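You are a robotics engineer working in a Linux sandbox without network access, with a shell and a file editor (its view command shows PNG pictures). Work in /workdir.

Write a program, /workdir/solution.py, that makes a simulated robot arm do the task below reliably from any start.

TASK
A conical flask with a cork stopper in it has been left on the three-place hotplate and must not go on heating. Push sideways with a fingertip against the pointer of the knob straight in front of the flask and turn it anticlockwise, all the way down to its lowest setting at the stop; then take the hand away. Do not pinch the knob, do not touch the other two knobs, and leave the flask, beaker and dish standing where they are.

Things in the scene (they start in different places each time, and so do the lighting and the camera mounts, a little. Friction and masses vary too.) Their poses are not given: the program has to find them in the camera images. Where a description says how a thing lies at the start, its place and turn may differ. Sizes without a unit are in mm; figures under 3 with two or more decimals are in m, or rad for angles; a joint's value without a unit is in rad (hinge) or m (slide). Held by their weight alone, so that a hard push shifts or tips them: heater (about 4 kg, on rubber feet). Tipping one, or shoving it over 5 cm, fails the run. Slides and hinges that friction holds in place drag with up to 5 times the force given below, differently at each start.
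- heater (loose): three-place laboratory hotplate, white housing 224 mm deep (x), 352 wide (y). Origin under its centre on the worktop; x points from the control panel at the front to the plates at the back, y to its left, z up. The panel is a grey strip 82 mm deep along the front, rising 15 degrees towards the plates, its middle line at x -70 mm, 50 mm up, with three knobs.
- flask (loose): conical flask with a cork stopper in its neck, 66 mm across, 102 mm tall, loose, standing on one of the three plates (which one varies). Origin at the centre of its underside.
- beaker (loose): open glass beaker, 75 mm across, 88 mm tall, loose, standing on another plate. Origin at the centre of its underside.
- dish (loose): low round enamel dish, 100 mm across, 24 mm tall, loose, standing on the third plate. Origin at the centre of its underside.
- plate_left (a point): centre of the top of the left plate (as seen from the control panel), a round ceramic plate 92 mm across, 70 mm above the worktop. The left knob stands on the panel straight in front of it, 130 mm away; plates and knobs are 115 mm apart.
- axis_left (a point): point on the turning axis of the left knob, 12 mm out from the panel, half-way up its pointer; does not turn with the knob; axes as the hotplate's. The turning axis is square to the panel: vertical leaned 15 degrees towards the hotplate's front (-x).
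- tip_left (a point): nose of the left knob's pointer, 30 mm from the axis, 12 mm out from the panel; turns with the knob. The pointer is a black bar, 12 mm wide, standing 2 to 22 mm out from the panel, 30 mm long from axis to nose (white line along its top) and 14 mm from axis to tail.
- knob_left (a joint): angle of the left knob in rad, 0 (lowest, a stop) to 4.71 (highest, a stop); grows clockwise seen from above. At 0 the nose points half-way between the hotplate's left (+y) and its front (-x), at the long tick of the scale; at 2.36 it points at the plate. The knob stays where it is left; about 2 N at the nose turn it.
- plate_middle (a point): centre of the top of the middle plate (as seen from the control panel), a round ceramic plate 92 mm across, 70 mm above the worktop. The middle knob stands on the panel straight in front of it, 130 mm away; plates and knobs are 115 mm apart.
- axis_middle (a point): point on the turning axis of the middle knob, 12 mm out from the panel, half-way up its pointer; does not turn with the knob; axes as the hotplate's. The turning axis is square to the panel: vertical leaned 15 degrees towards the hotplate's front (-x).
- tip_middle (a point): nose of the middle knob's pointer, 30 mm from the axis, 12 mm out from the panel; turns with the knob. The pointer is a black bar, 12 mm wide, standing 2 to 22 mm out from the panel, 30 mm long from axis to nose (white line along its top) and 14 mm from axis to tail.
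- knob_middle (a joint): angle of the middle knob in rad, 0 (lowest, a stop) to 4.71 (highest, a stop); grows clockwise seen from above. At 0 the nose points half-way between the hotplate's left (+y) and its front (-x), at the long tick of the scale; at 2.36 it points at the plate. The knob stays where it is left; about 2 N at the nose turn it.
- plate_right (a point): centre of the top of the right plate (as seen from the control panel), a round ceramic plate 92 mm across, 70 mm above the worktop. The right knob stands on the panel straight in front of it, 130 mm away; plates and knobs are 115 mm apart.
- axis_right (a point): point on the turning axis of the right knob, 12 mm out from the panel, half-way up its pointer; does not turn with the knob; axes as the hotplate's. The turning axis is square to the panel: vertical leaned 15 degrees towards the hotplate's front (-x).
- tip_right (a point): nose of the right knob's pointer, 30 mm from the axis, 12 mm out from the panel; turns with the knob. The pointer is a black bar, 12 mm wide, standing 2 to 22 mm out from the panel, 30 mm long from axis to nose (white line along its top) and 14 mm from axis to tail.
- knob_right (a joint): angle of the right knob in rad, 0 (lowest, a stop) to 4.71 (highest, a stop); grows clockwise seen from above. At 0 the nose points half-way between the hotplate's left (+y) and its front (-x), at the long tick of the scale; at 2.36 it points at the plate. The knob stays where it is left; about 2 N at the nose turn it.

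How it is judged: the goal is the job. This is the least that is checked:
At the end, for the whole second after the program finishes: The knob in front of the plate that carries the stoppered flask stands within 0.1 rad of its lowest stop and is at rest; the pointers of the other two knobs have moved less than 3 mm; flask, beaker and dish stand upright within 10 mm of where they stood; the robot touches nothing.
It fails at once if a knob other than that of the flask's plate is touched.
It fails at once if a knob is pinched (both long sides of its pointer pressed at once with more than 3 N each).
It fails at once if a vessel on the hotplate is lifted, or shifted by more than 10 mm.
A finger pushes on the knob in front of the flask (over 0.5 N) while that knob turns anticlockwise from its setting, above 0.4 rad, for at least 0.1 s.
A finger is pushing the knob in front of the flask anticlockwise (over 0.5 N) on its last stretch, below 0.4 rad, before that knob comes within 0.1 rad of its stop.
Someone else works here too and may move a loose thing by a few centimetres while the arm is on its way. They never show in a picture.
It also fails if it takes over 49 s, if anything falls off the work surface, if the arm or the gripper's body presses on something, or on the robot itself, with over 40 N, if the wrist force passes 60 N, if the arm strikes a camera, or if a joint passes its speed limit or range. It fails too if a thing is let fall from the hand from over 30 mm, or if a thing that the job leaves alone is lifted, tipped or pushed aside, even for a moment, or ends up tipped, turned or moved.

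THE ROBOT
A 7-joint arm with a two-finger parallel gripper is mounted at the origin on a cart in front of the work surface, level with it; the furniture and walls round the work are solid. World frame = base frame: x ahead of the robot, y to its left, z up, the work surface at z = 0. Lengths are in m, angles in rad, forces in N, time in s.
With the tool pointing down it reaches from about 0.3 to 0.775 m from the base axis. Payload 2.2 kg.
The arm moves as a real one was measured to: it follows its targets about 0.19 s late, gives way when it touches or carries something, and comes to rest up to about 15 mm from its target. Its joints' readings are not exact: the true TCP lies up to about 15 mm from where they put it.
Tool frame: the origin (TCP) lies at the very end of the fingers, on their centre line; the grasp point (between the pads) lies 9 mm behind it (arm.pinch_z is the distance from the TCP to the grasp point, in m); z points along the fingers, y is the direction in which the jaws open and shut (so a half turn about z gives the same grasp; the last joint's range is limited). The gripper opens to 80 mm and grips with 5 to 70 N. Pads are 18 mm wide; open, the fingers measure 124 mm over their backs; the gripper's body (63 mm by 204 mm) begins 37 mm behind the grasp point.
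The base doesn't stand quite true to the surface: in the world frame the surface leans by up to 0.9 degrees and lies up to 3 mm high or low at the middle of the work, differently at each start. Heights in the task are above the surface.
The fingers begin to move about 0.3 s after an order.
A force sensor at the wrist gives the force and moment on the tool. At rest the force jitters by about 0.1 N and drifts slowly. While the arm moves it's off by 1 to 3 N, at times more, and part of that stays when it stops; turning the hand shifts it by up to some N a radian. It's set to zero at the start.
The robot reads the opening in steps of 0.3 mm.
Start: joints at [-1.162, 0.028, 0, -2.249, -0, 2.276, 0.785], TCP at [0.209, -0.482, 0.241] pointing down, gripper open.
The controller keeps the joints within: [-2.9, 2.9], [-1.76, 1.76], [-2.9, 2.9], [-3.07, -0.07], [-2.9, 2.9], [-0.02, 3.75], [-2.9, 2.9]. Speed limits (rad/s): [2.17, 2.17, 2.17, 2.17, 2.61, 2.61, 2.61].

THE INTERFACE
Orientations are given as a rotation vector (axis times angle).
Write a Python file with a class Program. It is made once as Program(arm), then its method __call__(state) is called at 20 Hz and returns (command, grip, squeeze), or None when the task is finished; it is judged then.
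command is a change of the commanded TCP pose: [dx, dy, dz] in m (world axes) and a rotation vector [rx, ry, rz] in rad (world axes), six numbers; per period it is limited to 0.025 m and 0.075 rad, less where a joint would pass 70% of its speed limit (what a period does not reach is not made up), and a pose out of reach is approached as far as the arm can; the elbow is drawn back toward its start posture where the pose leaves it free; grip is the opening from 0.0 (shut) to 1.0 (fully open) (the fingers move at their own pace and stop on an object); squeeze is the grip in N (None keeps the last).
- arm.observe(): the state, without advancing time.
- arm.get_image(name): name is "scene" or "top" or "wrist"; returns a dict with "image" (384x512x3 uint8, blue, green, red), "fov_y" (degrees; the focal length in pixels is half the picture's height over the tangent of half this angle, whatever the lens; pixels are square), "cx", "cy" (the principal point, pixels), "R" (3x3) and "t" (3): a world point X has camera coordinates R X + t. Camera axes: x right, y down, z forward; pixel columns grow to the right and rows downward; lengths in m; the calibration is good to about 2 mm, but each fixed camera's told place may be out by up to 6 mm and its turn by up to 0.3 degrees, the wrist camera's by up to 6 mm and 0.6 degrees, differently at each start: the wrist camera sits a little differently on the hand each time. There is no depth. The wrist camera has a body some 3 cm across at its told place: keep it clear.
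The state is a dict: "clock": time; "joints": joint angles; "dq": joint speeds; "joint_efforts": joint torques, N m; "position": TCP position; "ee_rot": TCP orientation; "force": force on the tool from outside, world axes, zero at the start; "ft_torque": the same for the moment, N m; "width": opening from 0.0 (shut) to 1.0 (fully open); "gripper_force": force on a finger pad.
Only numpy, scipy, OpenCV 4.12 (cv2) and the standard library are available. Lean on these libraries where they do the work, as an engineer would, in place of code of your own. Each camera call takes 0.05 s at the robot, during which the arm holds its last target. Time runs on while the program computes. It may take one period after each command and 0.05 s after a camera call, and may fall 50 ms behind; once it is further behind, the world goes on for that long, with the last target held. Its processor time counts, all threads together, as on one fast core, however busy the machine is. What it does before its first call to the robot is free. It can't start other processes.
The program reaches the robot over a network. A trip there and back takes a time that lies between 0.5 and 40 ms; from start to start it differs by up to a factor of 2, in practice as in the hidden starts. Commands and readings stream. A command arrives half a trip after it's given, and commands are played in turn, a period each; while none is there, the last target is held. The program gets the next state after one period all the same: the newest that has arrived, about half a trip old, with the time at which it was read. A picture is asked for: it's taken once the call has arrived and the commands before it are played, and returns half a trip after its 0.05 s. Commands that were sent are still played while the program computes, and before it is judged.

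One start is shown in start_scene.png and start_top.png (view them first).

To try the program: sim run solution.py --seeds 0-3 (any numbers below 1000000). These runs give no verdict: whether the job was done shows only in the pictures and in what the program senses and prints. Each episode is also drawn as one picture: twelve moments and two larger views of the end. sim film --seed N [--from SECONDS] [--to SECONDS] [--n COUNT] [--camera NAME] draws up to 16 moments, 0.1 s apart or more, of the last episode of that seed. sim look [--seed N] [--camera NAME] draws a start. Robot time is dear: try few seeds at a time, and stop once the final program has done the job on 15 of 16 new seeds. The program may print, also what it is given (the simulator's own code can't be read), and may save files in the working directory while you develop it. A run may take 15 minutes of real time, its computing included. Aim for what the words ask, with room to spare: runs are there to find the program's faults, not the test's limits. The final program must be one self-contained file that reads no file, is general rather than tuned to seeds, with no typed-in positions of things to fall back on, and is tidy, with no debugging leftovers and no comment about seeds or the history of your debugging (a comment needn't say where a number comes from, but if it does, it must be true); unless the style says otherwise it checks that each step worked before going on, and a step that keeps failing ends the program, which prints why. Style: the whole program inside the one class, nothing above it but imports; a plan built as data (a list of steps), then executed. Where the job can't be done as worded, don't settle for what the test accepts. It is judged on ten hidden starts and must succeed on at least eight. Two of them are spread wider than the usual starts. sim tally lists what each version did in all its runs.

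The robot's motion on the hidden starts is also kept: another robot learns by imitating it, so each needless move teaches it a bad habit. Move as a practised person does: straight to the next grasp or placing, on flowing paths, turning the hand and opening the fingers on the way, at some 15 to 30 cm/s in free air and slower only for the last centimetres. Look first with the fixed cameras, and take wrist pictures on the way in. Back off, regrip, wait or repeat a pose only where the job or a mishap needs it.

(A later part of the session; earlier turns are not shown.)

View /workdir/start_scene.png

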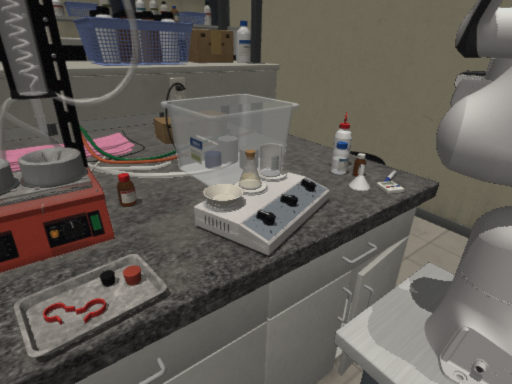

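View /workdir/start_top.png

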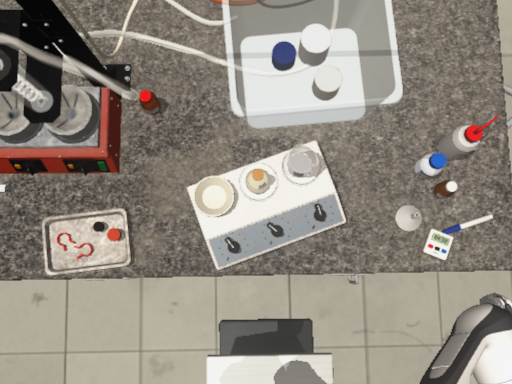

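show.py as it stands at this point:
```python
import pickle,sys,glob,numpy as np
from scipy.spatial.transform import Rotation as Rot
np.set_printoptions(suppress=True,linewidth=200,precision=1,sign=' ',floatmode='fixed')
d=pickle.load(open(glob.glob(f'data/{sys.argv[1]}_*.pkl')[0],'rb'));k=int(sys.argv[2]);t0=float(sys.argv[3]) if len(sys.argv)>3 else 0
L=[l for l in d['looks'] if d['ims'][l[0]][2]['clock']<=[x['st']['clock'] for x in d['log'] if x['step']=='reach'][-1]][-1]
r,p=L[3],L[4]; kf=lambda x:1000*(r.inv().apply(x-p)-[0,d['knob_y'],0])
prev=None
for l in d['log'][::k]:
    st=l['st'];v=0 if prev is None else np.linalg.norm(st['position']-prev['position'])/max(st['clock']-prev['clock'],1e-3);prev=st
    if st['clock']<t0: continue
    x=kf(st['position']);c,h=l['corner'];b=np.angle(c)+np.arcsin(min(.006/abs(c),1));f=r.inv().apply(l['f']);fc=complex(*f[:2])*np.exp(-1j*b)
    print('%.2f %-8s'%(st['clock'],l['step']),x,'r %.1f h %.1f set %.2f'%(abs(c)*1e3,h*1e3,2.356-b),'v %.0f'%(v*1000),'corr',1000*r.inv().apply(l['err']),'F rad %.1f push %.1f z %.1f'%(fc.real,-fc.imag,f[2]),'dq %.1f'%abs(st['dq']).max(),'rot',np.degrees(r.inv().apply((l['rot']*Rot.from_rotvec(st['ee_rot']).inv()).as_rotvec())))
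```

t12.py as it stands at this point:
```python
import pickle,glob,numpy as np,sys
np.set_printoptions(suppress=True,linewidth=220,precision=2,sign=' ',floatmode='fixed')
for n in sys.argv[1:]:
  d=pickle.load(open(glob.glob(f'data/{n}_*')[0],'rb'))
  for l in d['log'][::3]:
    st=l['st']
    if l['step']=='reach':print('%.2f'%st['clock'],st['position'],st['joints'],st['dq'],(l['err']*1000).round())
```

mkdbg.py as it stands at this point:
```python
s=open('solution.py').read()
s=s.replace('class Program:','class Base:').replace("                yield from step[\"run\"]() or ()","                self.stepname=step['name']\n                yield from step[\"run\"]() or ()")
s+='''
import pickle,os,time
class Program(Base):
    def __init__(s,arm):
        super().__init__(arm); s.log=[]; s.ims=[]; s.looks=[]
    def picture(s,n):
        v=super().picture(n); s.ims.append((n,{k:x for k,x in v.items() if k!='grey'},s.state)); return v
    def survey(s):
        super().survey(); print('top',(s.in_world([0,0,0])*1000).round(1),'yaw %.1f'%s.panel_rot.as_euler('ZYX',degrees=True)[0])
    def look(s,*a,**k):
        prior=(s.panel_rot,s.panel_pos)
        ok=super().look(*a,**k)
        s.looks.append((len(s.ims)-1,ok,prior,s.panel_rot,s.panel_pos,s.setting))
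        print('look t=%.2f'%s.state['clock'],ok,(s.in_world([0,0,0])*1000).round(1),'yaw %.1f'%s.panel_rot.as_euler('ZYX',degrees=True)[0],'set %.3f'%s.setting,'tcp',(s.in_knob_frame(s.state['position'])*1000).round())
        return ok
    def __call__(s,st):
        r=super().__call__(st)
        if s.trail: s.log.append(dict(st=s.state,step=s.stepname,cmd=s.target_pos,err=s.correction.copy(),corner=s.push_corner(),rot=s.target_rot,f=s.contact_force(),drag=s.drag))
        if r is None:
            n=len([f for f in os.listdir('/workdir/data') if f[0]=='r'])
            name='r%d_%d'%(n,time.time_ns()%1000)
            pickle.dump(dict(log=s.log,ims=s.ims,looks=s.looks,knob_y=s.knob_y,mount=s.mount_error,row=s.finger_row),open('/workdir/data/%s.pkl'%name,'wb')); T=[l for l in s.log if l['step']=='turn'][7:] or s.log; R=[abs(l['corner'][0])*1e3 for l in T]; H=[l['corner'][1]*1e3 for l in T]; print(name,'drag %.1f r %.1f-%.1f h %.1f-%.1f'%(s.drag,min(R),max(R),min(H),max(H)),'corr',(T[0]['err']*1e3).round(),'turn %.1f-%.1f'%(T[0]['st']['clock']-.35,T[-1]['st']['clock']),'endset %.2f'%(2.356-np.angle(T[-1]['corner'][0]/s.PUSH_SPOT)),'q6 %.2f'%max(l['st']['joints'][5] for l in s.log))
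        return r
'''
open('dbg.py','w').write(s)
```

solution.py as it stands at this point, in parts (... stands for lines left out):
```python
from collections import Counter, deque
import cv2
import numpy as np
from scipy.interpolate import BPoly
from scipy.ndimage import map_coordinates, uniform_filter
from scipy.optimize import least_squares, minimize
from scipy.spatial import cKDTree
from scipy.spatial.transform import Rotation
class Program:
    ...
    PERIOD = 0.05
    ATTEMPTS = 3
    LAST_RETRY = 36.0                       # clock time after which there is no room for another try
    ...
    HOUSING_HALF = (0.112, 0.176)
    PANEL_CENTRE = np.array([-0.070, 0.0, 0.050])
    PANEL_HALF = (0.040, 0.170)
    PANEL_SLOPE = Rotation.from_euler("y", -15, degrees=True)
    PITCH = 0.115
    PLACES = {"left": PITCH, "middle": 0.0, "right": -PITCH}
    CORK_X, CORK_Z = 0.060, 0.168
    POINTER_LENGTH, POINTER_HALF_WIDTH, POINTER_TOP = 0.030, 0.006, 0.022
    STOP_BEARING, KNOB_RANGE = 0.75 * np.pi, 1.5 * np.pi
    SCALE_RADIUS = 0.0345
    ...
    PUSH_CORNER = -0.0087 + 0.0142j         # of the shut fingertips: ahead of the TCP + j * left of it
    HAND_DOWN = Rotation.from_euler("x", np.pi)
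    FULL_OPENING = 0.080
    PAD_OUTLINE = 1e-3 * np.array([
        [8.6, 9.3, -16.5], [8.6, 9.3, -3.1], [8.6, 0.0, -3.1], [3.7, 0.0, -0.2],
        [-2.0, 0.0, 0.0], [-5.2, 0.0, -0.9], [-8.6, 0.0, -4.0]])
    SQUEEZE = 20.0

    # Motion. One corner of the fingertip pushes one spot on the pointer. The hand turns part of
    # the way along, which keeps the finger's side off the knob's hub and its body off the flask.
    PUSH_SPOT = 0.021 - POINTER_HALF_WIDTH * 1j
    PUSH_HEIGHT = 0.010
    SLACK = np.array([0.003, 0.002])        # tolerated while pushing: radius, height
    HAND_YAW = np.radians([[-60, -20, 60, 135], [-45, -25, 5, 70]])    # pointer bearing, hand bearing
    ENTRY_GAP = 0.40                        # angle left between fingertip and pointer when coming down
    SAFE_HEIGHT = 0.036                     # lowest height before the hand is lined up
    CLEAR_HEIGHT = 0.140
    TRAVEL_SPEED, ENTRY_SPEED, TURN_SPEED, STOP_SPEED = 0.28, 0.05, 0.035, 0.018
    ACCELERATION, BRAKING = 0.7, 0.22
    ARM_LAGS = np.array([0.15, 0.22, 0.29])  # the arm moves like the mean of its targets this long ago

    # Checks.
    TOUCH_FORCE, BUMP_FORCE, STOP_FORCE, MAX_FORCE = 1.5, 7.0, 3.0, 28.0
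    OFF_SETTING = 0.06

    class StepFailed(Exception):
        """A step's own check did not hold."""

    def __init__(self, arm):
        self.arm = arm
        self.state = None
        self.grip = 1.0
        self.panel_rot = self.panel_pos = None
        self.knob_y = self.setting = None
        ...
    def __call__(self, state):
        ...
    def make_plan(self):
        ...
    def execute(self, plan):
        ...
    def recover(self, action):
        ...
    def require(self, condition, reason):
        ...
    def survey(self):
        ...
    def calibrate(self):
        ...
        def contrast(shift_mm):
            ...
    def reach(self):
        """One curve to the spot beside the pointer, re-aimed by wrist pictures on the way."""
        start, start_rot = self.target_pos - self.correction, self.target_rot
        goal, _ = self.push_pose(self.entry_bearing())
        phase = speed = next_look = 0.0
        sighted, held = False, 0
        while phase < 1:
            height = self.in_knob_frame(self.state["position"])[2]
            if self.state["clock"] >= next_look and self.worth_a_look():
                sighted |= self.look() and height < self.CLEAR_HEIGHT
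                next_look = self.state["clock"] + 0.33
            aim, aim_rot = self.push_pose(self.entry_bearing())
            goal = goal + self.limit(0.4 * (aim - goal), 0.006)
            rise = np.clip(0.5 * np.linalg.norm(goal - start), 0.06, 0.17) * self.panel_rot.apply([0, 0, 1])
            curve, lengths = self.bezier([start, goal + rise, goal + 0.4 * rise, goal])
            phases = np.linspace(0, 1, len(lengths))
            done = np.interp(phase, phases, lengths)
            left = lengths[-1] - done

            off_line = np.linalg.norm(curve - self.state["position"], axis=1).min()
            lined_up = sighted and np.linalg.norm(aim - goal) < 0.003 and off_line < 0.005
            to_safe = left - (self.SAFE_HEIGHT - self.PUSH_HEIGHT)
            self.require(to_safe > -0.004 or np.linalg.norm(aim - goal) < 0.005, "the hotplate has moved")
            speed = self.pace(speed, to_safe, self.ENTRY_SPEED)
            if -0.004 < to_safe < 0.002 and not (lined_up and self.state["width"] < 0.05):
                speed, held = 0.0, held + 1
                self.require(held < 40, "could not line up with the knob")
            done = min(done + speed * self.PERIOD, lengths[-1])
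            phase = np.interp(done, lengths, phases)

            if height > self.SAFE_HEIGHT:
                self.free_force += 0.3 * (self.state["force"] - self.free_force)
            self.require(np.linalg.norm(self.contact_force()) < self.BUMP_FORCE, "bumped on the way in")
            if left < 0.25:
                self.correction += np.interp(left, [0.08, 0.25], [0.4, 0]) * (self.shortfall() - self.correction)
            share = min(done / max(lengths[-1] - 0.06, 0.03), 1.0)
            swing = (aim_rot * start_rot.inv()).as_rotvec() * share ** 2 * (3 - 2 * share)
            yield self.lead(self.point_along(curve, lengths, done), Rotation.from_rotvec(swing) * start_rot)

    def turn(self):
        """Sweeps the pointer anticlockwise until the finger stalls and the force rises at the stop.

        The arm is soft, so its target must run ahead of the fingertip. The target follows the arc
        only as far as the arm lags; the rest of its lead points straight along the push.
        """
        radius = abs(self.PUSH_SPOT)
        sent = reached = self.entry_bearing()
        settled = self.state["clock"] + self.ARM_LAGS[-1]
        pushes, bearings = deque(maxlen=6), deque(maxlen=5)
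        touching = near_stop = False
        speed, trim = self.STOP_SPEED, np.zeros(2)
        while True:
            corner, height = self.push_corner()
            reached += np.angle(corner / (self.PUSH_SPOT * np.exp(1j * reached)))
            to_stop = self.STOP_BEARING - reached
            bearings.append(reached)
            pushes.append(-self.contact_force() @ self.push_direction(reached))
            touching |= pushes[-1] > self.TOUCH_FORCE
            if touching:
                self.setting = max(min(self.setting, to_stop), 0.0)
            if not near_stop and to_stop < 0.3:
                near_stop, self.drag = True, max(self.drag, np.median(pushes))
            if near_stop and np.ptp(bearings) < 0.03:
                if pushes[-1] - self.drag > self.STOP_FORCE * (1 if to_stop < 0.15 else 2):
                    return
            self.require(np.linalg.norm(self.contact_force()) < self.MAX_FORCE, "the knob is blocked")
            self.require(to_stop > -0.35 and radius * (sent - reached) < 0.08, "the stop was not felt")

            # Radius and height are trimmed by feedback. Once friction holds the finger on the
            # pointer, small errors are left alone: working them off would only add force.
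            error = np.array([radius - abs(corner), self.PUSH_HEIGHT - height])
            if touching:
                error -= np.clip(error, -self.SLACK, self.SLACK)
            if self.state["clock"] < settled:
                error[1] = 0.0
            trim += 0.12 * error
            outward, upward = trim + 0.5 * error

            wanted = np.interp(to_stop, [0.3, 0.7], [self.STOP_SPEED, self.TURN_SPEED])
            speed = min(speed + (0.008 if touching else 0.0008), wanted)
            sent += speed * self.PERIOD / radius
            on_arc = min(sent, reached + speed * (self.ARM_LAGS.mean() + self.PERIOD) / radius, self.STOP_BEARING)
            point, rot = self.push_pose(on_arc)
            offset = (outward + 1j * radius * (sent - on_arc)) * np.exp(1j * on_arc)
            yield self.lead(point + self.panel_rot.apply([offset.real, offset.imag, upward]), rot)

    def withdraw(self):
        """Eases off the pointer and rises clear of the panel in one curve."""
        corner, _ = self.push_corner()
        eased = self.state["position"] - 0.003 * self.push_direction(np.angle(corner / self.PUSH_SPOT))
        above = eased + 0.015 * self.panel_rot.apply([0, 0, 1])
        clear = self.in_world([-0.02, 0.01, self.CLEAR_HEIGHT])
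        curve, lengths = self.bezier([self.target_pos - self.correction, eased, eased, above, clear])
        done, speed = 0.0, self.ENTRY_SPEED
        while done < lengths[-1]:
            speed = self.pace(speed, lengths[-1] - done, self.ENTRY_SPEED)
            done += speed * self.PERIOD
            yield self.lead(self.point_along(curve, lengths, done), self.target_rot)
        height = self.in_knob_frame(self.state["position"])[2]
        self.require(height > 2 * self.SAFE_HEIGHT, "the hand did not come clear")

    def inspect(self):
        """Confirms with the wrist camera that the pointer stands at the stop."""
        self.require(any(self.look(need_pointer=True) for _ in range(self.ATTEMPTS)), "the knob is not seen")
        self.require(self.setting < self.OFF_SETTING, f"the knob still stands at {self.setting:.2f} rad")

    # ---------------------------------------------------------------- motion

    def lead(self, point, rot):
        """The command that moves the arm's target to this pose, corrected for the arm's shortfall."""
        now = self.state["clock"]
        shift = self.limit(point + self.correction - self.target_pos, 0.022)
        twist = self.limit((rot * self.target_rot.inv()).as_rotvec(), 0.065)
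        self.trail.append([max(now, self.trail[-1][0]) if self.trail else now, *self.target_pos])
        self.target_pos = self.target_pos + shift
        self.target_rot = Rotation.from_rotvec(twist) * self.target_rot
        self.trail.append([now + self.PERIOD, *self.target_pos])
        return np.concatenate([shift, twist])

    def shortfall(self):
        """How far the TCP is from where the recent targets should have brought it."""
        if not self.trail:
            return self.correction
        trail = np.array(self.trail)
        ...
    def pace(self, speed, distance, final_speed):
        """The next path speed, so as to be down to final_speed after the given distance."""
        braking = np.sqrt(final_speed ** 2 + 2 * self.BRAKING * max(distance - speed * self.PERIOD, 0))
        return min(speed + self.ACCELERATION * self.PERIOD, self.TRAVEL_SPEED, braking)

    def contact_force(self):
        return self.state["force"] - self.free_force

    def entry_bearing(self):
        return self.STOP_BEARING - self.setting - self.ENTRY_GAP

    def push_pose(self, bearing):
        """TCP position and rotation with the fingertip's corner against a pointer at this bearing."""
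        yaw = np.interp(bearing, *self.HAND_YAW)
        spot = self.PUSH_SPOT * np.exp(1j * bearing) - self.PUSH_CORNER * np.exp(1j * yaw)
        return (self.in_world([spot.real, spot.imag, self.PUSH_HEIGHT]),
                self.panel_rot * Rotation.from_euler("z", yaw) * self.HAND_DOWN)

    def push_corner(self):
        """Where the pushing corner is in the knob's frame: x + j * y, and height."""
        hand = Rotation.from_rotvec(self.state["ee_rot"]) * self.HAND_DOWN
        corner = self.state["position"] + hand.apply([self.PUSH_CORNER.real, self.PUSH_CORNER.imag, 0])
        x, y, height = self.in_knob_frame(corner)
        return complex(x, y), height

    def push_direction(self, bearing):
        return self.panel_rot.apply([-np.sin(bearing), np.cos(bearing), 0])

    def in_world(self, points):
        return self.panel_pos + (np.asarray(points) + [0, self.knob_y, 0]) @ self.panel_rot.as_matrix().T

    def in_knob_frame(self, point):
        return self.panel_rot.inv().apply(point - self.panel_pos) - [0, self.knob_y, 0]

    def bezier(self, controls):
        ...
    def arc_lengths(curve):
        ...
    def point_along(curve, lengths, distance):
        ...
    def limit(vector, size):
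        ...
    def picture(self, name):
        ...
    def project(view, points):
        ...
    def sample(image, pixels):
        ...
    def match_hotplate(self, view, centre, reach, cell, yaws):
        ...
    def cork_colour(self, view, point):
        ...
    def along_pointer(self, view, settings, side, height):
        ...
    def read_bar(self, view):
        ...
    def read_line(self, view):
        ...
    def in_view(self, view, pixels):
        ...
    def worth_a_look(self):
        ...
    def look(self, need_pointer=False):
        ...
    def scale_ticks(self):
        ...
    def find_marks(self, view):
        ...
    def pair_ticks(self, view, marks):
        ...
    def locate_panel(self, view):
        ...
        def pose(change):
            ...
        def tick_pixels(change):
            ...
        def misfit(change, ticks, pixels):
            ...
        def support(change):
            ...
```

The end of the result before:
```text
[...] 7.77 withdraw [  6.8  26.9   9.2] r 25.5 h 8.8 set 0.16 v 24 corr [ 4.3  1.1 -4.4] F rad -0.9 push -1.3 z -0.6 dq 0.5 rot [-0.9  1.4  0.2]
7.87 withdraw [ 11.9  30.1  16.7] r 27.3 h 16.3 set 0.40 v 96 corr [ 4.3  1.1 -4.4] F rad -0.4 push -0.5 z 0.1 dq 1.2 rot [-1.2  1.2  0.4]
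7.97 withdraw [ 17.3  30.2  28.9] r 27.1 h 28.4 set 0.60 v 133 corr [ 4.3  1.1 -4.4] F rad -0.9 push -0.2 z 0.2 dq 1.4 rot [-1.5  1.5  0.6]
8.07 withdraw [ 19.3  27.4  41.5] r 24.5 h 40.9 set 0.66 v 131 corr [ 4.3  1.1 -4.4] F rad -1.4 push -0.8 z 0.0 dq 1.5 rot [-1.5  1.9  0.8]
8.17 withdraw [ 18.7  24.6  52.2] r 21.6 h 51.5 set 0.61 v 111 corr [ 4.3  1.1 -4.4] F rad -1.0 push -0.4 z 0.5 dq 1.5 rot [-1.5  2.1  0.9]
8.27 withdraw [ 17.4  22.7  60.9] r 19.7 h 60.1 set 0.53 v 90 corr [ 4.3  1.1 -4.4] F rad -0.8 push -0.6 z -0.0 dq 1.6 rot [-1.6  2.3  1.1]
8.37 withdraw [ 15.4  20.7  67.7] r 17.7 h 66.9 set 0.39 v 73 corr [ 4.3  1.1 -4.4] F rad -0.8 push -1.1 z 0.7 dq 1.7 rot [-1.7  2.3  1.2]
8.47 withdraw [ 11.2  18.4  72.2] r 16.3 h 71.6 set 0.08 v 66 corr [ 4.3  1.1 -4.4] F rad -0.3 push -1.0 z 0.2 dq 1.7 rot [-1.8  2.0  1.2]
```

```bash
cd /workdir; sed -i "s/if l\['step'\]=='reach':/if st['clock']>2.5:/" t12.py; python3 t12.py r9; python3 show.py r7 1 2.9 | head -24; sim tally
```

```text
2.63 [ 0.45 -0.11  0.13] [-0.45  0.06  0.24 -2.67  0.36  2.96  0.56] [ 0.14  0.46  0.00  0.20  0.00  0.26  0.07] [ 7.00  0.00 -7.00]
2.78 [ 0.46 -0.10  0.11] [-0.43  0.12  0.24 -2.65  0.36  2.99  0.56] [ 0.06  0.33 -0.00  0.14  0.00  0.19  0.00] [ 7.00 -0.00 -6.00]
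3.02 [ 0.46 -0.10  0.10] [-0.42  0.19  0.24 -2.62  0.36  3.02  0.56] [ 0.02  0.22 -0.01  0.09 -0.02  0.12  0.02] [ 6.00 -0.00 -4.00]
3.17 [ 0.47 -0.10  0.09] [-0.42  0.21  0.24 -2.61  0.36  3.04  0.56] [-0.00  0.11 -0.00  0.05 -0.00  0.06  0.00] [ 5.00  0.00 -3.00]
3.32 [ 0.47 -0.10  0.09] [-0.42  0.23  0.24 -2.60  0.35  3.05  0.56] [ 0.00  0.10  0.00  0.04 -0.02  0.08 -0.00] [ 5.00  1.00 -2.00]
3.47 [ 0.47 -0.10  0.08] [-0.42  0.24  0.24 -2.60  0.35  3.06  0.57] [ 0.00  0.13  0.01  0.04 -0.04  0.10  0.03] [ 5.00  2.00 -3.00]
3.62 [ 0.47 -0.10  0.08] [-0.42  0.27  0.24 -2.59  0.34  3.08  0.57] [ 0.01  0.16  0.00  0.05 -0.06  0.11  0.05] [ 5.00  2.00 -3.00]
3.77 [ 0.47 -0.10  0.07] [-0.42  0.29  0.24 -2.59  0.32  3.09  0.57] [ 0.00  0.09  0.01  0.04 -0.23  0.03  0.00] [ 5.00  2.00 -3.00]
3.92 [ 0.48 -0.09  0.07] [-0.42  0.29  0.24 -2.58  0.28  3.09  0.57] [ 0.02  0.02 -0.00  0.03 -0.23 -0.00 -0.04] [ 5.00  2.00 -3.00]
4.07 [ 0.48 -0.09  0.07] [-0.42  0.29  0.25 -2.58  0.25  3.09  0.56] [ 0.02  0.00  0.01  0.02 -0.22 -0.00 -0.15] [ 5.00  2.00 -3.00]
4.22 [ 0.48 -0.09  0.07] [-0.42  0.29  0.24 -2.58  0.22  3.09  0.53] [-0.00 -0.00 -0.01 -0.00 -0.19  0.01 -0.25] [ 5.00  2.00 -3.00]
4.37 [ 0.48 -0.09  0.07] [-0.42  0.29  0.24 -2.58  0.19  3.09  0.49] [-0.00  0.01 -0.02 -0.00 -0.25  0.03 -0.29] [ 5.00  2.00 -3.00]
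4.52 [ 0.48 -0.09  0.07] [-0.42  0.29  0.24 -2.58  0.16  3.10  0.46] [-0.00  0.01 -0.01  0.00 -0.08  0.01 -0.10] [ 5.00  2.00 -3.00]
4.67 [ 0.48 -0.09  0.07] [-0.42  0.29  0.24 -2.58  0.16  3.10  0.45] [-0.00 -0.00 -0.00 -0.02 -0.03  0.06 -0.00] [ 5.00  2.00 -3.00]
4.82 [ 0.48 -0.09  0.07] [-0.42  0.29  0.24 -2.58  0.15  3.11  0.45] [ 0.01  0.00 -0.00 -0.02 -0.01  0.07 -0.00] [ 5.00  2.00 -3.00]
4.97 [ 0.48 -0.08  0.07] [-0.41  0.29  0.24 -2.58  0.15  3.12  0.45] [ 0.04 -0.00  0.00 -0.03 -0.01  0.07 -0.00] [ 5.00  2.00 -3.00]
5.12 [ 0.48 -0.08  0.07] [-0.41  0.29  0.24 -2.59  0.14  3.13  0.45] [ 0.04 -0.00 -0.00 -0.04 -0.09  0.09  0.00] [ 5.00  2.00 -3.00]
5.27 [ 0.48 -0.08  0.07] [-0.40  0.29  0.24 -2.60  0.12  3.15  0.44] [ 0.01  0.00  0.00 -0.04 -0.14  0.10 -0.10] [ 5.00  2.00 -3.00]
5.42 [ 0.48 -0.07  0.07] [-0.40  0.29  0.24 -2.60  0.10  3.16  0.42] [ 0.00  0.00  0.02 -0.04 -0.14  0.09 -0.15] [ 5.00  2.00 -3.00]
5.57 [ 0.48 -0.07  0.07] [-0.40  0.29  0.24 -2.61  0.08  3.17  0.40] [ 0.00 -0.00  0.03 -0.05 -0.12  0.10 -0.15] [ 5.00  2.00 -3.00]
5.72 [ 0.48 -0.07  0.07] [-0.40  0.29  0.25 -2.62  0.06  3.19  0.38] [-0.02 -0.01  0.04 -0.07 -0.16  0.09 -0.18] [ 5.00  2.00 -3.00]
5.87 [ 0.48 -0.06  0.07] [-0.41  0.29  0.26 -2.63  0.02  3.20  0.33] [-0.08  0.00  0.05 -0.05 -0.38  0.08 -0.43] [ 5.00  2.00 -3.00]
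6.02 [ 0.48 -0.06  0.07] [-0.42  0.29  0.26 -2.63 -0.04  3.21  0.26] [-0.10 -0.00  0.05 -0.05 -0.45  0.06 -0.55] [ 5.00  2.00 -3.00]
6.17 [ 0.48 -0.06  0.07] [-0.44  0.29  0.27 -2.64 -0.11  3.22  0.18] [-0.09  0.00  0.04 -0.05 -0.41  0.05 -0.54] [ 5.00  2.00 -3.00]
6.32 [ 0.47 -0.05  0.07] [-0.45  0.29  0.27 -2.65 -0.17  3.23  0.10] [-0.09  0.00  0.03 -0.05 -0.39  0.06 -0.54] [ 5.00  2.00 -3.00]
6.47 [ 0.47 -0.05  0.07] [-0.47  0.29  0.28 -2.66 -0.22  3.23  0.02] [-0.11 -0.00  0.04 -0.05 -0.40  0.04 -0.57] [ 5.00  2.00 -3.00]
6.62 [ 0.47 -0.05  0.07] [-0.48  0.29  0.29 -2.66 -0.29  3.24 -0.07] [-0.13  0.00  0.05 -0.05 -0.41  0.02 -0.62] [ 5.00  2.00 -3.00]
6.77 [ 0.46 -0.04  0.07] [-0.51  0.29  0.30 -2.67 -0.35  3.24 -0.17] [-0.16 -0.00  0.07 -0.05 -0.36  0.00 -0.61] [ 5.00  2.00 -3.00]
6.92 [ 0.46 -0.04  0.07] [-0.53  0.29  0.30 -2.68 -0.39  3.24 -0.25] [-0.15 -0.01  0.05 -0.07 -0.22 -0.00 -0.51] [ 5.00  2.00 -3.00]
7.07 [ 0.45 -0.05  0.07] [-0.55  0.29  0.31 -2.69 -0.42  3.24 -0.33] [-0.16  0.00  0.11 -0.00 -0.30 -0.00 -0.61] [ 5.00  2.00 -3.00]
7.22 [ 0.45 -0.04  0.07] [-0.57  0.29  0.33 -2.69 -0.44  3.24 -0.40] [-0.07  0.01  0.06 -0.00  0.00  0.00 -0.29] [ 5.00  2.00 -3.00]
7.37 [ 0.45 -0.04  0.07] [-0.58  0.29  0.33 -2.69 -0.44  3.24 -0.43] [-0.03  0.00  0.03 -0.00 -0.00  0.00 -0.12] [ 5.00  2.00 -3.00]
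7.52 [ 0.45 -0.04  0.07] [-0.58  0.29  0.34 -2.69 -0.44  3.24 -0.44] [ 0.03 -0.00 -0.01  0.00  0.06 -0.00 -0.03] [ 5.00  2.00 -3.00]
7.67 [ 0.45 -0.04  0.07] [-0.55  0.29  0.32 -2.69 -0.42  3.24 -0.44] [ 0.25 -0.03 -0.12  0.04  0.27 -0.14 -0.05] [ 5.00  2.00 -3.00]
7.82 [ 0.45 -0.04  0.07] [-0.58  0.27  0.37 -2.68 -0.36  3.19 -0.47] [-0.68 -0.22  0.89 -0.00  0.49 -0.36 -0.30] [ 5.00  2.00 -3.00]
7.97 [ 0.46 -0.04  0.09] [-0.73  0.23  0.55 -2.69 -0.27  3.14 -0.54] [-1.29 -0.35  1.41 -0.12  0.76 -0.29 -0.63] [ 5.00  2.00 -3.00]
8.12 [ 0.46 -0.04  0.11] [-0.94  0.18  0.77 -2.71 -0.13  3.11 -0.65] [-1.36 -0.33  1.50 -0.16  1.06 -0.19 -0.87] [ 5.00  2.00 -3.00]
8.27 [ 0.45 -0.05  0.12] [-1.13  0.13  1.00 -2.74  0.06  3.08 -0.80] [-1.19 -0.32  1.46 -0.10  1.55 -0.19 -1.21] [ 5.00  2.00 -3.00]
8.42 [ 0.45 -0.05  0.13] [-1.26  0.08  1.17 -2.74  0.32  3.04 -1.00] [-0.46 -0.40  0.73 -0.00  1.75 -0.31 -1.35] [ 5.00  2.00 -3.00]
2.92 reach    [ 27.6 -16.1  25.5] r 22.0 h 25.7 set 2.10 v 28 corr [ 3.5 -2.7 -3.8] F rad 0.1 push -0.0 z 0.1 dq 0.1 rot [-0.3 -0.5 -0.4]
2.98 reach    [ 27.5 -16.2  24.2] r 21.9 h 24.4 set 2.10 v 26 corr [ 3.4 -2.6 -3.8] F rad 0.2 push -0.0 z 0.0 dq 0.1 rot [-0.3 -0.6 -0.3]
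3.02 reach    [ 27.5 -16.4  22.9] r 21.9 h 23.0 set 2.11 v 27 corr [ 3.4 -2.5 -3.9] F rad 0.0 push 0.2 z 0.5 dq 0.1 rot [-0.4 -0.6 -0.3]
3.08 turn     [ 27.5 -16.6  21.3] r 21.9 h 21.5 set 2.12 v 31 corr [ 3.4 -2.5 -3.9] F rad -0.3 push 0.2 z 0.8 dq 0.1 rot [-0.3 -0.6  0.7]
3.12 turn     [ 27.4 -16.9  19.5] r 21.8 h 19.7 set 2.13 v 36 corr [ 3.4 -2.5 -3.9] F rad -0.1 push -0.3 z 0.4 dq 0.1 rot [-0.3 -0.6  1.7]
3.17 turn     [ 27.3 -17.0  17.5] r 21.7 h 17.7 set 2.14 v 41 corr [ 3.4 -2.5 -3.9] F rad 0.1 push -0.5 z 0.4 dq 0.1 rot [-0.3 -0.6  2.7]
3.23 turn     [ 27.2 -16.9  15.3] r 21.7 h 15.5 set 2.13 v 43 corr [ 3.4 -2.5 -3.9] F rad 0.1 push 0.5 z 0.4 dq 0.1 rot [-0.3 -0.6  3.8]
3.27 turn     [ 27.4 -16.4  13.3] r 21.7 h 13.5 set 2.11 v 42 corr [ 3.4 -2.5 -3.9] F rad -0.1 push -0.2 z -0.1 dq 0.1 rot [-0.3 -0.6  4.7]
3.33 turn     [ 27.7 -15.4  11.6] r 21.9 h 11.8 set 2.07 v 39 corr [ 3.4 -2.5 -3.9] F rad -0.1 push 0.2 z 0.1 dq 0.1 rot [-0.3 -0.6  5.4]
3.38 turn     [ 28.2 -14.2  10.3] r 22.3 h 10.5 set 2.02 v 37 corr [ 3.4 -2.5 -3.9] F rad -0.1 push 0.1 z -0.1 dq 0.1 rot [-0.4 -0.6  5.9]
3.42 turn     [ 28.8 -12.8   9.4] r 22.8 h 9.6 set 1.97 v 35 corr [ 3.4 -2.5 -3.9] F rad -0.2 push -0.3 z 0.1 dq 0.1 rot [-0.4 -0.6  6.3]
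3.48 turn     [ 29.7 -11.5   8.9] r 23.6 h 9.1 set 1.93 v 34 corr [ 3.4 -2.5 -3.9] F rad 0.4 push -0.3 z 0.2 dq 0.2 rot [-0.4 -0.6  6.6]
3.52 turn     [ 30.7 -10.2   8.6] r 24.5 h 8.8 set 1.90 v 34 corr [ 3.4 -2.5 -3.9] F rad 0.1 push -0.2 z 0.0 dq 0.2 rot [-0.4 -0.6  6.9]
3.58 turn     [31.7 -9.0  8.4] r 25.5 h 8.6 set 1.88 v 32 corr [ 3.4 -2.5 -3.9] F rad -0.0 push -0.6 z 0.5 dq 0.2 rot [-0.4 -0.6  7.2]
3.62 turn     [32.7 -8.0  8.4] r 26.4 h 8.6 set 1.86 v 28 corr [ 3.4 -2.5 -3.9] F rad 0.0 push -0.0 z -0.1 dq 0.2 rot [-0.4 -0.5  7.2]
3.67 turn     [33.4 -7.2  8.5] r 27.0 h 8.6 set 1.85 v 21 corr [ 3.4 -2.5 -3.9] F rad 0.1 push -0.1 z 0.2 dq 0.3 rot [-0.4 -0.5  6.6]
3.73 turn     [33.8 -6.7  8.6] r 27.1 h 8.7 set 1.83 v 13 corr [ 3.4 -2.5 -3.9] F rad 0.6 push -0.3 z 0.4 dq 0.3 rot [-0.4 -0.4  5.9]
3.77 turn     [33.6 -6.3  8.6] r 26.7 h 8.7 set 1.82 v 8 corr [ 3.4 -2.5 -3.9] F rad 0.6 push 0.0 z 0.3 dq 0.3 rot [-0.4 -0.4  5.2]
3.83 turn     [33.0 -6.1  8.6] r 25.9 h 8.7 set 1.80 v 13 corr [ 3.4 -2.5 -3.9] F rad 0.5 push -0.0 z 0.1 dq 0.3 rot [-0.4 -0.4  4.6]
3.88 turn     [31.9 -6.0  8.5] r 24.7 h 8.6 set 1.77 v 21 corr [ 3.4 -2.5 -3.9] F rad 0.1 push -0.1 z 0.1 dq 0.2 rot [-0.4 -0.4  4.3]
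3.92 turn     [30.6 -5.9  8.3] r 23.2 h 8.5 set 1.74 v 26 corr [ 3.4 -2.5 -3.9] F rad 0.8 push -0.1 z 0.5 dq 0.2 rot [-0.4 -0.4  4.2]
3.98 turn     [29.3 -5.8  8.1] r 21.8 h 8.3 set 1.69 v 28 corr [ 3.4 -2.5 -3.9] F rad 0.7 push 0.8 z 0.4 dq 0.2 rot [-0.4 -0.4  5.0]
4.03 turn     [28.8 -5.9  8.3] r 21.3 h 8.4 set 1.68 v 9 corr [ 3.4 -2.5 -3.9] F rad 1.2 push 1.9 z -0.1 dq 0.1 rot [-0.3 -0.3  5.7]
4.08 turn     [29.0 -5.7  8.5] r 21.3 h 8.5 set 1.68 v 6 corr [ 3.4 -2.5 -3.9] F rad 0.7 push 2.3 z -0.8 dq 0.1 rot [-0.2 -0.2  5.3]
version 1, probe.py: 2 runs, on seeds 0-1; peak wrist force 0 N, highest fall 0 mm, largest shift of a thing to be left alone 0 mm
version 2, probe.py: 10 runs, on seeds 2-11; peak wrist force 0 N, highest fall 0 mm, largest shift of a thing to be left alone 0 mm
version 3, explore.py: 1 runs, on seeds 5; peak wrist force 11 N, highest fall 0 mm, largest shift of a thing to be left alone 0 mm
version 4, dbg.py: 1 runs, on seeds 5; peak wrist force 11 N, highest fall 0 mm, largest shift of a thing to be left alone 0 mm
version 5, dbg.py: 1 runs, on seeds 5; peak wrist force 9 N, highest fall 0 mm, largest shift of a thing to be left alone 0 mm
version 6, dbg.py: 5 runs, on seeds 0-4; peak wrist force 15 N, highest fall 0 mm, largest shift of a thing to be left alone 0 mm
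version 7, dbg.py: 7 runs, on seeds 3,6-11; peak wrist force 22 N, highest fall 0 mm, largest shift of a thing to be left alone 10 mm
The program as it stands hasn't run.
Exception ignored on flushing sys.stdout:
BrokenPipeError: [Errno 32] Broken pipe
```

```bash
cd /workdir; python3 - <<'E'
s=open('solution.py').read()
def between(a,b,new):
    global s
    i=s.index(a); j=s.index(b,i); s=s[:i]+new+s[j:]
def rep(a,b):
    global s
    assert a in s,a
    s=s.replace(a,b)
between('    # Motion. One corner','    class StepFailed','''    # Motion. One corner of the fingertip pushes one spot on the pointer. The hand turns part of
    # the way along, which keeps the finger's side off the knob's hub and its body off the flask.
    PUSH_SPOT = 0.0235 - POINTER_HALF_WIDTH * 1j
    HAND_YAW = np.radians([[-60, -20, 60, 135], [-45, -25, 5, 68]])    # pointer bearing, hand bearing
    ENTRY_GAP = 0.34                        # angle left between fingertip and pointer when coming down
    PUSH_HEIGHT, ENTRY_HEIGHT = 0.010, 0.016
    SAFE_HEIGHT = 0.036                     # lowest height before the hand is lined up
    CLEAR_HEIGHT = 0.140
    SLACK = np.array([0.003, 0.002])        # errors in radius and height tolerated while pushing
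    GIVE = np.array([0.00025, 0.00015])     # m per period yielded to each N of stray radial and upward force
    TRAVEL_SPEED, EASE_SPEED, ENTRY_SPEED = 0.28, 0.10, 0.05
    TURN_SPEED, CREEP_SPEED = 0.038, 0.014
    ACCELERATION, BRAKING = 0.7, 0.22
    ARM_LAGS = np.array([0.15, 0.22, 0.29])  # the arm moves like the mean of its targets this long ago

    # Checks.
    TOUCH_FORCE, BUMP_FORCE, STOP_FORCE, MAX_FORCE = 1.5, 7.0, 2.5, 26.0
    OFF_SETTING = 0.06

''')
rep("goal, _ = self.push_pose(self.entry_bearing())","goal, _ = self.entry_pose()")
rep("aim, aim_rot = self.push_pose(self.entry_bearing())","aim, aim_rot = self.entry_pose()")
rep("(self.SAFE_HEIGHT - self.PUSH_HEIGHT)","(self.SAFE_HEIGHT - self.ENTRY_HEIGHT)")
between('    def turn(self):','    def inspect(self):','''    def turn(self):
        """Sweeps the pointer anticlockwise until the stop is felt.

        The arm is soft, so its target must run ahead of the fingertip. The target follows the arc
        only as far as the arm lags; the rest of its lead points straight along the push.
        """
        radius, began = abs(self.PUSH_SPOT), self.state["clock"]
        first = self.STOP_BEARING - self.setting
        sent = reached = first - self.ENTRY_GAP
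        pushes, bearings = deque(maxlen=6), deque([reached] * 5, maxlen=5)
        touching = near_stop = False
        pace, trim = self.CREEP_SPEED, np.zeros(2)
        while True:
            corner, height = self.push_corner()
            reached += np.angle(corner / (self.PUSH_SPOT * np.exp(1j * reached)))
            to_stop = self.STOP_BEARING - reached
            bearings.append(reached)
            speed = radius * (bearings[-1] - bearings[0]) / (self.PERIOD * (len(bearings) - 1))
            pointer = self.panel_rot * Rotation.from_euler("z", reached)
            outward, push, upward = pointer.inv().apply(self.contact_force()) * [1, -1, 1]
            pushes.append(push)
            touching |= push > self.TOUCH_FORCE
            if touching:
                self.setting = np.clip(to_stop, 0.0, self.setting)
            if not near_stop and to_stop < 0.3:
                near_stop, self.drag = True, max(self.drag, np.median(pushes))
            if near_stop and self.at_stop(to_stop, push - self.drag, speed):
                self.drag = push
                return
            self.require(push < self.MAX_FORCE and radius * (sent - reached) < 0.08, "the knob is blocked")

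            # Once friction holds the finger on the pointer, small errors in radius and height are
            # left alone. On a stiff knob the finger also yields to stray force and leans down a
            # little, so that the hotplate is not shoved.
            elapsed = self.state["clock"] - began
            error = np.array([radius - abs(corner), (self.PUSH_HEIGHT - height) * (elapsed > 0.55)])
            if touching:
                error -= np.clip(error, -self.SLACK, self.SLACK)
            trim += 0.12 * error + np.interp(push, [5, 9], [0, 1]) * self.GIVE * [outward, upward - 0.25 * push]
            wider, higher = trim + 0.4 * error

            wanted = np.interp(to_stop, [0.3, 0.8], [self.CREEP_SPEED, self.TURN_SPEED])
            pace = min(pace + 0.008 * touching, wanted)
            sent += max(pace - 0.7 * max(speed - wanted, 0), 0) * self.PERIOD / radius
            on_arc = min(sent, reached + pace * self.ARM_LAGS.mean() / radius, self.STOP_BEARING)
            sinking = np.interp(elapsed, [0, 0.3], [self.ENTRY_HEIGHT, self.PUSH_HEIGHT])
            point, rot = self.push_pose(on_arc, max(on_arc, first), sinking + higher)
            offset = (wider + 1j * radius * (sent - on_arc)) * np.exp(1j * on_arc)
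            yield self.lead(point + self.panel_rot.apply([offset.real, offset.imag, 0]), rot)

    def at_stop(self, to_stop, extra_force, speed):
        """The force rises where the stop should be, or the finger stalls hard before it, or is past it."""
        return (to_stop < 0.1 and extra_force > self.STOP_FORCE
                or speed < 0.003 and extra_force > 2 * self.STOP_FORCE
                or to_stop < -0.12)

    def withdraw(self):
        """Eases off the pointer and rises clear of the panel in one curve.

        The hand tips back as it rises, as the forearm does; that spares the wrist a swing.
        """
        corner, _ = self.push_corner()
        back = -1j * corner / self.PUSH_SPOT
        eased = self.state["position"] + 0.003 * self.panel_rot.apply([back.real, back.imag, 0]) / abs(back)
        above = eased + 0.015 * self.panel_rot.apply([0, 0, 1])
        clear = self.in_world([-0.04, 0.01, self.CLEAR_HEIGHT])
        curve, lengths = self.bezier([self.target_pos - self.correction, eased, eased, above, clear])
        tip_axis = np.cross(eased, [0, 0, 1]) / np.linalg.norm(eased[:2])
        start_rot = self.target_rot
        done, speed = 0.0, self.EASE_SPEED
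        while done < lengths[-1]:
            speed = self.pace(speed, lengths[-1] - done, self.ENTRY_SPEED)
            done += speed * self.PERIOD
            point = self.point_along(curve, lengths, done)
            tip = np.interp(self.in_knob_frame(point)[2], [self.ENTRY_HEIGHT, self.CLEAR_HEIGHT], [0, 0.2])
            yield self.lead(point, Rotation.from_rotvec(tip * tip_axis) * start_rot)
        height = self.in_knob_frame(self.state["position"])[2]
        self.require(height > 2 * self.SAFE_HEIGHT, "the hand did not come clear")

''')
between('    def entry_bearing(self','    def push_corner(self','''    def entry_pose(self):
        pointer = self.STOP_BEARING - self.setting
        return self.push_pose(pointer - self.ENTRY_GAP, pointer, self.ENTRY_HEIGHT)

    def push_pose(self, bearing, pointer, height):
        """TCP position and rotation with the pushing corner at a bearing, the hand turned to suit the pointer's."""
        yaw = np.interp(pointer, *self.HAND_YAW)
        spot = self.PUSH_SPOT * np.exp(1j * bearing) - self.PUSH_CORNER * np.exp(1j * yaw)
        return (self.in_world([spot.real, spot.imag, height]),
                self.panel_rot * Rotation.from_euler("z", yaw) * self.HAND_DOWN)

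''')
between('    def push_direction(self','    def in_world(self','')
open('solution.py','w').write(s)
m=open('mkdbg.py').read()
m=m.replace("[7:] or","[12:] or").replace("-.35,","-.6,").replace("'q6 %.2f'%max(l['st']['joints'][5] for l in s.log)","'q6 %.2f'%max(l['st']['joints'][5] for l in s.log),'wdq %.1f'%max([abs(l['st']['dq']).max() for l in s.log if l['step']=='withdraw'] or [0]),'Fmax %.1f'%max(np.linalg.norm(l['f'][:2]) for l in s.log)")
open('mkdbg.py','w').write(m)
E
python3 mkdbg.py; sim run dbg.py --seeds 3,6,8 | grep -v drawn; sim tally | tail -2
```

```text
seed 3: ran (8.57 s)
  peaks (forces smoothed over 0.04 s; joint_speed as a share of its limit): {'wrist_N': 10.05, 'joint_speed': 0.71}
  printed:
    flask on the right plate, its knob at about 1.7 rad
    top [ 431.  -246.8   50. ] yaw -1.0
    look t=1.06 True [ 424.8 -250.6   46.5] yaw -0.2 set 1.650 tcp [ -52. -128.  199.]
    look t=1.49 True [ 427.9 -250.2   48.6] yaw -0.1 set 1.693 tcp [-12. -62. 161.]
    look t=1.92 True [ 430.7 -249.4   49.8] yaw 0.0 set 1.692 tcp [ 11. -24. 112.]
    look t=2.34 True [ 432.1 -249.    49.9] yaw 0.1 set 1.695 tcp [ 27. -16.  59.]
    look t=2.77 True [ 432.4 -248.8   49.7] yaw 0.0 set 1.695 tcp [ 32. -14.  32.]
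    look t=7.26 True [ 432.6 -247.    49. ] yaw 0.0 set 0.009 tcp [-15.  10. 106.]
    done: the knob stands at 0.01 rad
    r14_674 drag 9.4 r 24.5-27.5 h 7.1-10.2 corr [ 5. -2. -3.] turn 3.0-6.0 endset 0.08 q6 3.15 wdq 1.5 Fmax 9.5
seed 6: ran (9.62 s)
  peaks (forces smoothed over 0.04 s; joint_speed as a share of its limit): {'wrist_N': 17.0, 'joint_speed': 0.71}
  printed:
    flask on the middle plate, its knob at about 2.4 rad
    top [450.7 -66.7  50. ] yaw 8.0
    look t=1.73 True [447.9 -70.7  55.7] yaw 9.1 set 2.426 tcp [ -43. -119.  166.]
    look t=2.16 True [450.8 -69.5  57.1] yaw 9.2 set 2.419 tcp [-11. -66. 131.]
    look t=2.58 True [452.7 -68.5  57.5] yaw 9.3 set 2.413 tcp [ 11. -39.  80.]
    look t=3.02 True [453.3 -68.3  57.5] yaw 9.3 set 2.413 tcp [ 22. -32.  40.]
    look t=8.30 True [452.8 -66.2  56.8] yaw 9.3 set 0.010 tcp [-2. 20. 79.]
    done: the knob stands at 0.01 rad
    r15_864 drag 16.8 r 23.8-26.3 h 8.7-10.3 corr [ 5.  1. -3.] turn 3.4-7.0 endset 0.08 q6 3.25 wdq 1.5 Fmax 16.2
seed 8: ran (10.46 s)
  peaks (forces smoothed over 0.04 s; joint_speed as a share of its limit): {'wrist_N': 14.93, 'joint_speed': 0.58}
  printed:
    flask on the middle plate, its knob at about 2.1 rad
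    top [448.3 139.6  50. ] yaw 11.0
    look t=2.42 True [452.  137.7  52.1] yaw 12.0 set 2.100 tcp [ -40. -123.  159.]
    look t=2.86 True [453.7 139.2  53.6] yaw 12.0 set 2.096 tcp [ -1. -62. 117.]
    look t=3.29 True [453.6 139.   53.4] yaw 12.0 set 2.096 tcp [ 26. -36.  70.]
    look t=3.73 True [453.  139.2  53.4] yaw 12.0 set 2.096 tcp [ 29. -24.  36.]
    look t=9.15 True [452.5 139.8  54.4] yaw 11.9 set 0.006 tcp [-26.  16. 120.]
    done: the knob stands at 0.01 rad
    r16_110 drag 15.4 r 23.8-26.1 h 9.3-10.6 corr [ 3.  4. -2.] turn 4.1-7.9 endset -0.01 q6 3.26 wdq 1.5 Fmax 15.8
3 run
version 8, dbg.py: 3 runs, on seeds 3,6,8; peak wrist force 17 N, highest fall 0 mm, largest shift of a thing to be left alone 0 mm
The program as it stands hasn't run.
```

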